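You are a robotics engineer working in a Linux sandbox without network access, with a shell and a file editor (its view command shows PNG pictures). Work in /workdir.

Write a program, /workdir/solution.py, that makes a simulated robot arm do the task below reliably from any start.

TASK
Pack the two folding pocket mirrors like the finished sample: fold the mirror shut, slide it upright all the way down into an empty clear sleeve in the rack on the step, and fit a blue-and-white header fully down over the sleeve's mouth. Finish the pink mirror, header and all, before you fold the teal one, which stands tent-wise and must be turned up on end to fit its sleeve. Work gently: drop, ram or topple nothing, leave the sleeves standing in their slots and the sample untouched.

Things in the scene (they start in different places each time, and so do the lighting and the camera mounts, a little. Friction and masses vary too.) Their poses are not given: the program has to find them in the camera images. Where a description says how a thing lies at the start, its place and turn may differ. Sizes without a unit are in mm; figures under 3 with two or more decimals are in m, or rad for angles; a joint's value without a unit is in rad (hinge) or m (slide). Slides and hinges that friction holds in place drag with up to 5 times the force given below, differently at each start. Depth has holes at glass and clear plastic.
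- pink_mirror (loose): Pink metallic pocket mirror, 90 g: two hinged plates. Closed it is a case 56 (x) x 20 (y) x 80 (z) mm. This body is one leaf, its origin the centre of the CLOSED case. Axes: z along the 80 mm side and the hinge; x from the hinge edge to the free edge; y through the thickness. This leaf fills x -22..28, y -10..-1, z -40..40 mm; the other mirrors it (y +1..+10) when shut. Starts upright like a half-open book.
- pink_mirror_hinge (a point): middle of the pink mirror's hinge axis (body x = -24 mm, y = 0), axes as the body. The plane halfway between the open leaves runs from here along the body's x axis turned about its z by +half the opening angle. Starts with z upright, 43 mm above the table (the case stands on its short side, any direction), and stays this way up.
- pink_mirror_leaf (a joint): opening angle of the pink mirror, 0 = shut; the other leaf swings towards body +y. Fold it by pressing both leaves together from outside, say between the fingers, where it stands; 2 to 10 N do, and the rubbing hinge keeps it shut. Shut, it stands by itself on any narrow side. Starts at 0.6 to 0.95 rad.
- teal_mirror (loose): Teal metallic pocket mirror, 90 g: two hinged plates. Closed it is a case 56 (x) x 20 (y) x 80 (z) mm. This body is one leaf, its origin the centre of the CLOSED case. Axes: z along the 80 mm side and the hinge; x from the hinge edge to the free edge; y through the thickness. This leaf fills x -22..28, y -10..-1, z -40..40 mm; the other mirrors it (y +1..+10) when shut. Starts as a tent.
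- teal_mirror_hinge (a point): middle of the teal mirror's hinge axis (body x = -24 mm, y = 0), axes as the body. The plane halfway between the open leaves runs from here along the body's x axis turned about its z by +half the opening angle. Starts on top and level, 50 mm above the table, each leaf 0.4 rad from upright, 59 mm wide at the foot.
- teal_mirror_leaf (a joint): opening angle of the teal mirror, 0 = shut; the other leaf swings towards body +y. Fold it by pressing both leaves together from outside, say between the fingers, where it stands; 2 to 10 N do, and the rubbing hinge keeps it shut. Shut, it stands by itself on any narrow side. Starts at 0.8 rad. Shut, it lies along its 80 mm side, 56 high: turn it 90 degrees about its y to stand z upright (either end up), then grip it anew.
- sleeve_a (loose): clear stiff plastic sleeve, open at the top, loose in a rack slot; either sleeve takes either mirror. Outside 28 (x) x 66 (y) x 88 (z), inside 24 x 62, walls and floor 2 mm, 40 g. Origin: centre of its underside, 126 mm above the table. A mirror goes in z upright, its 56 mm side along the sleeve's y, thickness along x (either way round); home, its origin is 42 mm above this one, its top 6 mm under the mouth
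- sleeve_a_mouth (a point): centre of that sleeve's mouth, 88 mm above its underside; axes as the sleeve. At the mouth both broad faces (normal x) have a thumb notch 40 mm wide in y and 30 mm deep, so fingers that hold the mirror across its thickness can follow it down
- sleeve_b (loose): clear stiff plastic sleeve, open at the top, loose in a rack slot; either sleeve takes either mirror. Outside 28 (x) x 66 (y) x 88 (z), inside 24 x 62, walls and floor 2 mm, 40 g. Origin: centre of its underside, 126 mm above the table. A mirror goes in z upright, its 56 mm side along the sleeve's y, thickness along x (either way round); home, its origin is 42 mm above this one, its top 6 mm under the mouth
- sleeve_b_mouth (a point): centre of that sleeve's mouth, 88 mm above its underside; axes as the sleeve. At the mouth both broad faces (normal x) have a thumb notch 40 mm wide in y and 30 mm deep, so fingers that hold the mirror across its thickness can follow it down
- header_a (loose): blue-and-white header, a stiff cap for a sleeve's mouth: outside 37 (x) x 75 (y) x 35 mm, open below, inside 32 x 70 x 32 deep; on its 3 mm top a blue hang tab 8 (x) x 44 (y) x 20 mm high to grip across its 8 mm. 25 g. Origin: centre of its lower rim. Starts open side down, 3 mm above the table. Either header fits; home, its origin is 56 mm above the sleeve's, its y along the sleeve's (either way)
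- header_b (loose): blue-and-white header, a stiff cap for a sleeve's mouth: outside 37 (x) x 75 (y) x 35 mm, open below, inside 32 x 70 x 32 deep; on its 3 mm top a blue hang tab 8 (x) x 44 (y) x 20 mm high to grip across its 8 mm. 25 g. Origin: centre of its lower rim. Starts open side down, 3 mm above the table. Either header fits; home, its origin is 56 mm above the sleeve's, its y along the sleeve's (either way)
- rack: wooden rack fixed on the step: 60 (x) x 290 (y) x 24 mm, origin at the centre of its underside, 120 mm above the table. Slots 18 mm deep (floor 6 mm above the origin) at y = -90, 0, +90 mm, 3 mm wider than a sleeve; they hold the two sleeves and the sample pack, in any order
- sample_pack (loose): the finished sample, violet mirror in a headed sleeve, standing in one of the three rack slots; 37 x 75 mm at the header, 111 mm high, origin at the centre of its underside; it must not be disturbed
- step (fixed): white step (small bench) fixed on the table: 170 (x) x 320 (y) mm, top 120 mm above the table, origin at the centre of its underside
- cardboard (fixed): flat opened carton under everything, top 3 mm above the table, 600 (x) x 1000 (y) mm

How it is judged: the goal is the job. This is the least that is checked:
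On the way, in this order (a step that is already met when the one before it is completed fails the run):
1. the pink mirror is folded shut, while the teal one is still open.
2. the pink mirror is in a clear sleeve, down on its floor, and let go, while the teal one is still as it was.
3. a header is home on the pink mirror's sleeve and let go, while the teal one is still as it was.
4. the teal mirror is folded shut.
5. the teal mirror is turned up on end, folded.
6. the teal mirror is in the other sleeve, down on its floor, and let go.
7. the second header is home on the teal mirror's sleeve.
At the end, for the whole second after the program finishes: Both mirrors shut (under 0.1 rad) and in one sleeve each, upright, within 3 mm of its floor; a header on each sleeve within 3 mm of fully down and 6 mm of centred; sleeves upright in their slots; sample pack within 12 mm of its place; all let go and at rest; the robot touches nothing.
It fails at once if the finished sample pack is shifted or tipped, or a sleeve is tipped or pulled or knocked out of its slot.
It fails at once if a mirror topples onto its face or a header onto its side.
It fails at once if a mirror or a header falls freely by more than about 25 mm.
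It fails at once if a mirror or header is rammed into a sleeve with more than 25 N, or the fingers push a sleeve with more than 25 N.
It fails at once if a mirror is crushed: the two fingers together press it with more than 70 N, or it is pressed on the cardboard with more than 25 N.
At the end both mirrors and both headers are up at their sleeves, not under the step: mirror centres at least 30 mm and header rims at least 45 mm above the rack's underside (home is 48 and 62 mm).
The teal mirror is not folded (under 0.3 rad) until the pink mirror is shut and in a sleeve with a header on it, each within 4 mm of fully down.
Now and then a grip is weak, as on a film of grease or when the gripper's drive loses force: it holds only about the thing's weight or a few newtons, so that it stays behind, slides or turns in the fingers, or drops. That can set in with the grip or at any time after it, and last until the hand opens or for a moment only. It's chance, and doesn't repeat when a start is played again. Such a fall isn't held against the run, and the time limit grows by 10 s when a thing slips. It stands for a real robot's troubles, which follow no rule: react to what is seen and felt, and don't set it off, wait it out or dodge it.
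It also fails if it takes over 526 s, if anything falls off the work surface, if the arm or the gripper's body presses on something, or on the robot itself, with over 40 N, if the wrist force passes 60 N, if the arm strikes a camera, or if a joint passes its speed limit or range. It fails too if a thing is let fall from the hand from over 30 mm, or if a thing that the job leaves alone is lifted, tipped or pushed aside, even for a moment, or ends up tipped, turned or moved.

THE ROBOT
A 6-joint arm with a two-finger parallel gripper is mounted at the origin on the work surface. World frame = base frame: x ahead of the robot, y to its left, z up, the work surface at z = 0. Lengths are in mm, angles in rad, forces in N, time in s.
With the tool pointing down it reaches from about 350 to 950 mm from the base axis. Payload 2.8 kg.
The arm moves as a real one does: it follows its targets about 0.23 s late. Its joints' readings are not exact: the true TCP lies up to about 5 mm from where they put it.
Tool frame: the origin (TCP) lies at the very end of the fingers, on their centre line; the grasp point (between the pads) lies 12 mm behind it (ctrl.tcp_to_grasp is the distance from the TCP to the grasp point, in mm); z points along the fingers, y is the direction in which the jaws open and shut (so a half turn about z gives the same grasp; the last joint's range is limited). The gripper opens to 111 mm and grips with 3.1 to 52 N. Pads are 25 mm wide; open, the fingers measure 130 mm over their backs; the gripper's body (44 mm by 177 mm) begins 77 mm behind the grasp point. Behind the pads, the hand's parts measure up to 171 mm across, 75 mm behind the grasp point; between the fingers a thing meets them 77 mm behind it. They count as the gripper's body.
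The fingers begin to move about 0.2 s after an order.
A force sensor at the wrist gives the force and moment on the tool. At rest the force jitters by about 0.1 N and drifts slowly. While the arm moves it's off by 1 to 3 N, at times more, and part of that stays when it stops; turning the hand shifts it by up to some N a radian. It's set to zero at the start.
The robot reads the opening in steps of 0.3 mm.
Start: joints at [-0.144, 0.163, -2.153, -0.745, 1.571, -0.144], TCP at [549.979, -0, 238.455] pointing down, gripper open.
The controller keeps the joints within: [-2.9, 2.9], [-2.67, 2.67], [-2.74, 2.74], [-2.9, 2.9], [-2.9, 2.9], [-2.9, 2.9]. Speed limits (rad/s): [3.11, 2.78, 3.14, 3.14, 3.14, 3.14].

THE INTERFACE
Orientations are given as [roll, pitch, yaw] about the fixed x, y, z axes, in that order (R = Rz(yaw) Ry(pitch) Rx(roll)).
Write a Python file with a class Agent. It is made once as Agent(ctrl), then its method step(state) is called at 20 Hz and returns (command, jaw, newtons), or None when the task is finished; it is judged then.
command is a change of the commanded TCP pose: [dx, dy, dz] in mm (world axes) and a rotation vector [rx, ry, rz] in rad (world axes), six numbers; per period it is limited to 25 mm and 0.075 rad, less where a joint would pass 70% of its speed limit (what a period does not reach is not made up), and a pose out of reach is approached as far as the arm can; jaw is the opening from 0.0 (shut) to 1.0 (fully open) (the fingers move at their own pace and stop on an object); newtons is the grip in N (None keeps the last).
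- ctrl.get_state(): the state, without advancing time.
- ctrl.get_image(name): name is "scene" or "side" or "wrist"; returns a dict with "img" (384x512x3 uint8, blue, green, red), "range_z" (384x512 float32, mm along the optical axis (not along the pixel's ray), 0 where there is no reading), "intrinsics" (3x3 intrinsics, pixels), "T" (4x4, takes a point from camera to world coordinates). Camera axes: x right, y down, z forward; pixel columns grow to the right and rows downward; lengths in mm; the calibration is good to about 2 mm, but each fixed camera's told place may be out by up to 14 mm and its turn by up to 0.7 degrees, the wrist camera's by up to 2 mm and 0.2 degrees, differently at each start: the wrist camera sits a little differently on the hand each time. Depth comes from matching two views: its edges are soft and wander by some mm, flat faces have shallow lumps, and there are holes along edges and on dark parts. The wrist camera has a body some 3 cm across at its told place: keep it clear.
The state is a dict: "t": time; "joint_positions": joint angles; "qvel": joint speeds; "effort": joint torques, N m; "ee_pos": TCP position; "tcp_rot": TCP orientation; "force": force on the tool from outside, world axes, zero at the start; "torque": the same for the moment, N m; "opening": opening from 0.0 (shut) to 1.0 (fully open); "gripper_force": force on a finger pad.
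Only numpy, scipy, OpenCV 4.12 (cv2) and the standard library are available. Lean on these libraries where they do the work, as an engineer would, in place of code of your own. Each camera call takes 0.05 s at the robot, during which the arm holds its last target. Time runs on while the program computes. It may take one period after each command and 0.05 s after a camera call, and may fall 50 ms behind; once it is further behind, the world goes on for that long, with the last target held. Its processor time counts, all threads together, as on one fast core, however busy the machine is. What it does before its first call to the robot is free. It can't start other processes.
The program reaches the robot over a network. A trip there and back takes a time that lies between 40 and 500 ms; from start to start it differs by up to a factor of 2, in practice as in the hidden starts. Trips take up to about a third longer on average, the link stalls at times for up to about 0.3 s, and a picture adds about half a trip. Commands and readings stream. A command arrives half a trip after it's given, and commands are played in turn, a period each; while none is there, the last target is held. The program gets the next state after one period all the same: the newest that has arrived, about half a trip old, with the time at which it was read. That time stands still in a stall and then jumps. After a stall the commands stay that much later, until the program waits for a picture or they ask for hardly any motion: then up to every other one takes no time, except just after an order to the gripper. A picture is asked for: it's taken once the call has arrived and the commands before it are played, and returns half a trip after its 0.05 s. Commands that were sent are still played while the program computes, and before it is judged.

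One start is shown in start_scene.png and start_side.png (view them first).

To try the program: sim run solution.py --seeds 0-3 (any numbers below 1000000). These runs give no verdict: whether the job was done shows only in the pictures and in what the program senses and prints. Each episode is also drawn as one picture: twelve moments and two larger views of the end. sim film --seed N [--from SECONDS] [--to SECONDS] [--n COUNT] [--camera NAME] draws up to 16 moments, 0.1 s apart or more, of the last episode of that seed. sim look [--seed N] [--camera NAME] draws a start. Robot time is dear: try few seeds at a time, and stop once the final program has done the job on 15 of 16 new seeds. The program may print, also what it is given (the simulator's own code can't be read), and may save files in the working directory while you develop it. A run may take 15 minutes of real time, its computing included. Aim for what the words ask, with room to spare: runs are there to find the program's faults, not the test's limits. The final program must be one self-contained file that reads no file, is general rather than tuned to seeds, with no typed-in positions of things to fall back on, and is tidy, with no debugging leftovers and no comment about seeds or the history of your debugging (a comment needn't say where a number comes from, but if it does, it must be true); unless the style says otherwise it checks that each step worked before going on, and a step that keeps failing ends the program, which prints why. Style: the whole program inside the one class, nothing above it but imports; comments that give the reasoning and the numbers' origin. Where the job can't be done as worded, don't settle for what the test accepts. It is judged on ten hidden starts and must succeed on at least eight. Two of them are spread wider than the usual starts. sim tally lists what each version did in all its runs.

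View /workdir/start_scene.png

View /workdir/start_side.png

```bash
cd /workdir; ls -la; sim --help; sim run --help; sim film --help; sim look --help; nproc; python3 -V
```

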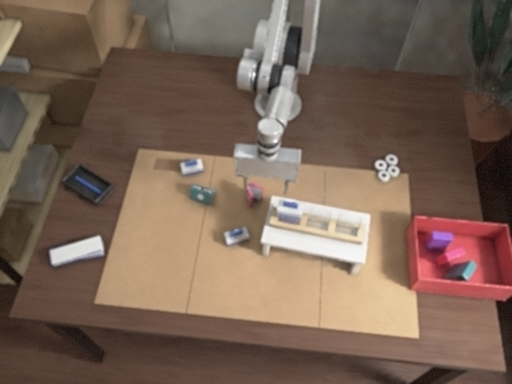

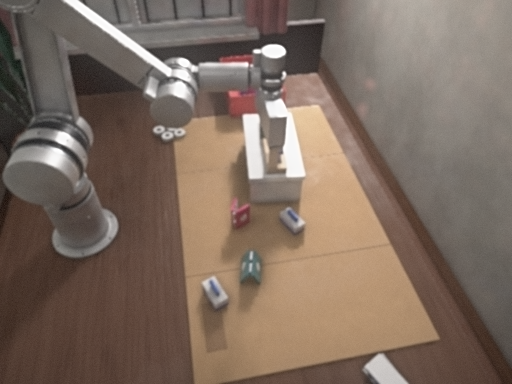

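```text
total 512
drwxr-xr-x  3 agent agent   4096 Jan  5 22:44 .
drwxr-xr-x 23 root  root    4096 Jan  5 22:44 ..
drwxr-xr-x  2 agent agent   4096 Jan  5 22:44 pics
-rw-r--r--  1 agent agent 249746 Jan  1  1970 start_scene.png
-rw-r--r--  1 agent agent 259210 Jan  1  1970 start_side.png
usage: sim [-h] {run,look,film,tally} ...

positional arguments:
  {run,look,film,tally}

options:
  -h, --help            show this help message and exit
usage: sim run [-h] [--seeds SEEDS] [--film] program

positional arguments:
  program

options:
  -h, --help     show this help message and exit
  --seeds SEEDS
  --film
usage: sim film [-h] [--seed SEED] [--from START] [--to STOP] [--n N]
                [--camera CAMERA]

options:
  -h, --help       show this help message and exit
  --seed SEED
  --from START
  --to STOP
  --n N
  --camera CAMERA
usage: sim look [-h] [--seed SEED] [--camera CAMERA]

options:
  -h, --help       show this help message and exit
  --seed SEED
  --camera CAMERA
4
Python 3.13.15
```

```bash
cd /workdir; for s in 0 1 2 3; do sim look --seed $s; done; sim look --seed 0 --camera wrist; ls pics; python3 -c "import matplotlib; print('mpl')"
```

```text
picture: /workdir/pics/look_1.png
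picture: /workdir/pics/look_2.png
picture: /workdir/pics/look_3.png
picture: /workdir/pics/look_4.png
picture: /workdir/pics/look_5.png
look_1.png
look_2.png
look_3.png
look_4.png
look_5.png
Traceback (most recent call last):
  File "<string>", line 1, in <module>
    import matplotlib; print('mpl')
    ^^^^^^^^^^^^^^^^^
ModuleNotFoundError: No module named 'matplotlib'
```

```bash
cd /workdir; python3 -c "
import cv2,numpy as np
I=[cv2.imread(f'pics/look_{i}.png') for i in range(1,6)]
print([i.shape for i in I])
cv2.imwrite('m.png',np.vstack([np.hstack(I[:2]),np.hstack(I[2:4])]))"
```

View /workdir/m.png

View /workdir/pics/look_5.png

```text
[(384, 512, 3), (384, 512, 3), (384, 512, 3), (384, 512, 3), (384, 512, 3)]
```

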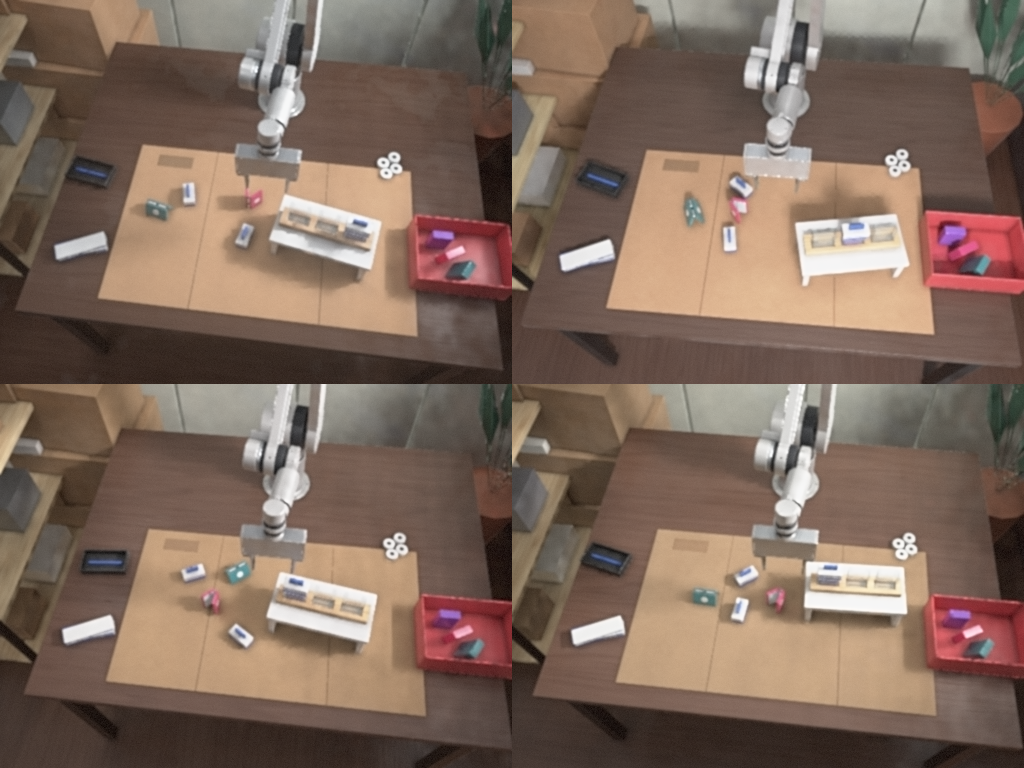

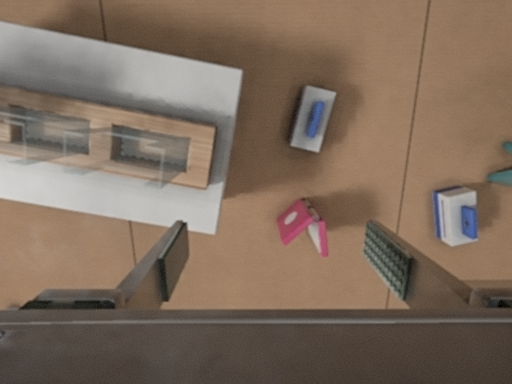

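```bash
cd /workdir; mkdir -p d; cat > probe.py <<'E'
import numpy as np, cv2, pickle, time
from scipy.spatial.transform import Rotation as Rot
class Agent:
    def __init__(s,c):
        s.c=c; s.s=c.get_state(); s.p=np.array(s.s['ee_pos'],float); s.R=Rot.from_euler('xyz',s.s['tcp_rot']); s.jaw=1.; s.log=[]; s.im=[]
        print(s.s, c.tcp_to_grasp, [a for a in dir(c) if a[0]!='_'])
        s.g=s.run()
    def step(s,st):
        s.s=st; s.log.append((st,s.p.copy(),s.R.as_rotvec(),s.jaw))
        r=next(s.g,None)
        if r is None: pickle.dump((s.log,s.im),open('d/probe_%d.pk'%(s.im[0][1]['T'][0,3]*100),'wb'))
        return r
    def mv(s,p,R,v=10,w=.04):
        d=np.array(p)-s.p; r=(R*s.R.inv()).as_rotvec(); n=int(max(np.linalg.norm(d)/v,np.linalg.norm(r)/w)*1.5)+2
        u=np.linspace(0,1,n+1); u=np.diff(u*u*(3-2*u))
        for k in u:
            s.p=s.p+d*k; s.R=Rot.from_rotvec(r*k)*s.R
            yield np.r_[d*k,r*k],s.jaw,10
        yield from s.wait(25)
    def wait(s,n):
        for i in range(n): yield np.zeros(6),s.jaw,10
    def snap(s,n='wrist'):
        im=s.c.get_image(n); s.im.append((n,im,s.c.get_state())); print(n,s.s['t'],s.p-s.s['ee_pos'],np.round(s.s['joint_positions'],2),np.round(s.s['force'],2))
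    def run(s):
        D=lambda y,t=0: Rot.from_euler('z',y)*Rot.from_euler('y',t)*R0
        R0=Rot.from_euler('xyz',[np.pi,0,np.round(s.s['tcp_rot'][2]/(np.pi/2))*np.pi/2])
        for n in('scene','side','wrist'): s.snap(n)
        for p,y,t in [([520,-200,300],0,0),([520,-100,150],0,0),([520,-250,150],0,0),([520,-100,300],0,0),([560,170,300],0,0),([600,120,260],1.57,0),([600,220,260],-1.57,0)]:
            yield from s.mv(p,D(y,t)); s.snap()
        s.snap('scene'); s.snap('side')
        for j in (.5,.2,0):
            s.jaw=j; yield from s.wait(40); s.snap()
        for p,y,t in [([600,-200,260],0,0),([600,-200,200],0,.78),([600,-200,200],0,-.78),([600,-200,200],0,0),([600,-200,200],1.57,0),([600,-200,200],1.57,.78),([600,-200,200],1.57,-.78)]:
            yield from s.mv(p,D(y,t)); s.snap()
E
time sim run probe.py --seeds 0-1; ls d
```

```text
seed 0: ran (73.86 s, 0.1 s of it while the program computed)
  peaks (forces smoothed over 0.04 s; joint_speed as a share of its limit): {'wrist_N': 0.73, 'joint_speed': 0.45}
  printed:
    {'t': 0.0, 'joint_positions': array([-0.14440128,  0.1630823 , -2.15382471, -0.74449274,  1.57080001,
           -0.14440327]), 'qvel': array([ 4.92447689e-04, -3.69635311e-04, -8.98914688e-04,  4.93136528e-05,
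           -1.10022373e-03,  5.34414035e-05]), 'effort': array([ 3.96645682e-02, -2.27977821e+01,  2.22441321e+01, -4.41020939e+00,
           -9.12979010e-03,  1.93021592e-02]), 'ee_pos': array([5.49549532e+02, 6.13312843e-02, 2.37837782e+02]), 'tcp_rot': array([-3.14135619e+00,  1.60056970e-03,  2.17101961e-06]), 'force': array([0., 0., 0.]), 'torque': array([-2.88909522e-05, -4.06504928e-04,  2.45899059e-04]), 'gripper_force': 0.0, 'opening': 0.9996845710165826} 11.5 ['IKError', 'get_image', 'get_state', 'tcp_to_grasp']
    scene 0.0 [0. 0. 0.] [-0.14  0.16 -2.15 -0.74  1.57 -0.14] [0. 0. 0.]
    side 0.0 [0. 0. 0.] [-0.14  0.16 -2.15 -0.74  1.57 -0.14] [0. 0. 0.]
    wrist 0.0 [0. 0. 0.] [-0.14  0.16 -2.15 -0.74  1.57 -0.14] [0. 0. 0.]
    wrist 4.7167 [-0.38164935  0.09222414 -0.59543098] [-0.51  0.08 -2.03 -0.54  1.57 -0.51] [-0.02  0.18 -0.13]
    wrist 8.0917 [-0.51452072  0.02265547 -0.76114714] [-0.34  0.34 -2.31 -1.07  1.57 -0.34] [0.08 0.19 0.11]
    wrist 11.2167 [-0.37929964  0.07025598 -0.64005432] [-0.59  0.41 -2.17 -1.01  1.57 -0.59] [-0.21  0.28 -0.25]
    wrist 14.7667 [-0.4132267  -0.00418765 -0.46982217] [-0.34  0.01 -2.1  -0.55  1.57 -0.34] [-0.    0.03  0.  ]
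    wrist 18.825 [-0.44669611  0.20265103 -0.65133969] [ 0.16  0.14 -1.96 -0.53  1.57  0.16] [-0.04 -0.01  0.  ]
    wrist 23.7583 [-0.3913992   0.0649741  -0.59284034] [ 0.07  0.26 -1.95 -0.63  1.57 -1.5 ] [-0.7  -0.22  0.02]
    wrist 31.6917 [-0.45710176  0.04820325 -0.65002562] [ 0.23  0.31 -1.87 -0.61  1.57  1.8 ] [ 0.52 -0.5   0.02]
    scene 31.6917 [-0.45710176  0.04820325 -0.65002562] [ 0.23  0.31 -1.87 -0.61  1.57  1.8 ] [ 0.52 -0.5   0.02]
    side 31.6917 [-0.45710176  0.04820325 -0.65002562] [ 0.23  0.31 -1.87 -0.61  1.57  1.8 ] [ 0.52 -0.5   0.02]
    wrist 35.725 [-0.42898747  0.06027554 -0.61542683] [ 0.23  0.31 -1.87 -0.61  1.57  1.8 ] [ 0.72 -0.6   0.12]
    wrist 38.4167 [-0.42917319  0.06019229 -0.61631043] [ 0.23  0.31 -1.87 -0.61  1.57  1.8 ] [ 0.57 -0.66  0.14]
    wrist 41.1 [-0.42885756  0.06037883 -0.61642365] [ 0.23  0.31 -1.87 -0.61  1.57  1.8 ] [ 0.5  -0.62  0.14]
    wrist 46.3167 [-0.38638443  0.03892636 -0.62636506] [-0.45  0.3  -1.89 -0.62  1.57 -0.45] [-0.08  0.16 -0.02]
    wrist 49.8167 [-0.39509718  0.07664299 -0.71382532] [-0.36  0.75 -1.07  0.5   1.32 -0.26] [-0.05  0.02  0.04]
    wrist 54.725 [-0.58202194  0.08290027 -1.01077005] [-0.59  0.83 -2.32 -2.27  1.98 -0.45] [-0.14  0.33  0.22]
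    wrist 58.2167 [-0.25554831  0.02082797 -0.30790947] [-0.45  0.4  -1.96 -0.79  1.57 -0.45] [-0.14  0.18  0.08]
    wrist 63.1333 [-0.37164806  0.03322036 -0.60312917] [-0.45  0.4  -1.96 -0.79  1.57 -2.02] [-0.68 -0.18  0.09]
    wrist 66.6167 [-0.47403787  0.11451165 -0.81909038] [-0.19  0.59 -2.11 -1.32  0.81 -1.84] [-0.38 -0.35  0.22]
    wrist 71.575 [-0.39938138  0.01008555 -0.65646075] [-0.66  0.52 -1.58  0.01  2.16 -2.4 ] [-0.81 -0.33  0.27]
seed 1: ran (75.89 s, 0.05 s of it while the program computed)
  peaks (forces smoothed over 0.04 s; joint_speed as a share of its limit): {'wrist_N': 0.77, 'joint_speed': 0.45}
  printed:
    {'t': 0.0, 'joint_positions': array([-0.14439974,  0.16308371, -2.15382686, -0.74449428,  1.57080044,
           -0.14439918]), 'qvel': array([-0.00029372,  0.00018456, -0.00073124,  0.00047515,  0.00108743,
            0.0010454 ]), 'effort': array([  0.05015045, -22.86119022,  22.26806456,  -4.40302835,
             0.04430395,   0.04498971]), 'ee_pos': array([5.49548814e+02, 6.23875047e-02, 2.37836321e+02]), 'tcp_rot': array([-3.14135547e+00,  1.60252028e-03, -3.71301328e-07]), 'force': array([0., 0., 0.]), 'torque': array([0.00471162, 0.0031409 , 0.00177539]), 'gripper_force': 0.0, 'opening': 0.9996845710165826} 11.5 ['IKError', 'get_image', 'get_state', 'tcp_to_grasp']
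    scene 0.0 [0. 0. 0.] [-0.14  0.16 -2.15 -0.74  1.57 -0.14] [0. 0. 0.]
    side 0.0 [0. 0. 0.] [-0.14  0.16 -2.15 -0.74  1.57 -0.14] [0. 0. 0.]
    wrist 0.0 [0. 0. 0.] [-0.14  0.16 -2.15 -0.74  1.57 -0.14] [0. 0. 0.]
    wrist 4.925 [-0.39241758  0.04158702 -0.58243139] [-0.51  0.08 -2.03 -0.54  1.57 -0.51] [-0.03  0.17 -0.08]
    wrist 8.4083 [-0.54877509  0.07693366 -0.87582442] [-0.34  0.34 -2.31 -1.07  1.57 -0.34] [ 0.13 -0.04  0.23]
    wrist 11.675 [-0.3848808   0.05316307 -0.64761528] [-0.59  0.41 -2.17 -1.01  1.57 -0.59] [ 0.14 -0.09 -0.03]
    wrist 15.325 [-0.38761751  0.0286113  -0.39379797] [-0.34  0.01 -2.1  -0.55  1.57 -0.34] [ 0.09 -0.05 -0.19]
    wrist 19.4833 [-0.45055094  0.22826332 -0.66491741] [ 0.16  0.14 -1.96 -0.53  1.57  0.16] [ 0.08 -0.32 -0.08]
    wrist 24.5417 [-0.37905186  0.06158771 -0.58804706] [ 0.07  0.26 -1.95 -0.63  1.57 -1.5 ] [ 0.1   0.62 -0.03]
    wrist 32.5167 [-0.44491497  0.05309923 -0.63655574] [ 0.23  0.31 -1.87 -0.61  1.57  1.8 ] [-0.53  0.11  0.11]
    scene 32.5167 [-0.44491497  0.05309923 -0.63655574] [ 0.23  0.31 -1.87 -0.61  1.57  1.8 ] [-0.53  0.11  0.11]
    side 32.5167 [-0.44491497  0.05309923 -0.63655574] [ 0.23  0.31 -1.87 -0.61  1.57  1.8 ] [-0.53  0.11  0.11]
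    wrist 36.825 [-0.4298556   0.06268766 -0.6198043 ] [ 0.23  0.31 -1.87 -0.61  1.57  1.8 ] [-0.56  0.07  0.2 ]
    wrist 39.5917 [-0.43046862  0.0622299  -0.61952214] [ 0.23  0.31 -1.87 -0.61  1.57  1.8 ] [-0.51  0.13  0.25]
    wrist 42.3917 [-0.42990976  0.06247512 -0.61753656] [ 0.23  0.31 -1.87 -0.61  1.57  1.8 ] [-0.53  0.06  0.31]
    wrist 47.6583 [-0.37882154  0.02211256 -0.6393801 ] [-0.45  0.3  -1.89 -0.62  1.57 -0.45] [ 0.   -0.06  0.22]
    wrist 51.275 [-0.37519354  0.10351314 -0.78538857] [-0.36  0.75 -1.07  0.5   1.32 -0.26] [ 0.06  0.27 -0.29]
    wrist 56.2833 [-0.64564642  0.16119136 -1.01578258] [-0.59  0.83 -2.32 -2.27  1.98 -0.45] [-0.08  0.02  0.18]
    wrist 59.85 [-0.15641767  0.04042302 -0.18418063] [-0.45  0.4  -1.96 -0.79  1.57 -0.45] [-0.1  -0.02  0.08]
    wrist 64.8583 [-0.37283609  0.03454895 -0.60377862] [-0.45  0.4  -1.96 -0.79  1.57 -2.02] [-0.03  0.44  0.37]
    wrist 68.4583 [-0.48976412  0.13818474 -0.90543397] [-0.19  0.59 -2.11 -1.32  0.81 -1.84] [ 0.32  0.68 -0.12]
    wrist 73.475 [-0.3963088  -0.00566747 -0.69804698] [-0.66  0.52 -1.58  0.01  2.16 -2.4 ] [0.07 0.3  0.46]
seed 0 drawn, picture: /workdir/pics/film_2_0.png
seed 1 drawn, picture: /workdir/pics/film_2_1.png
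2 run
probe_130100.pk
probe_130726.pk

real	0m45.318s
user	0m0.038s
sys	0m0.000s
```

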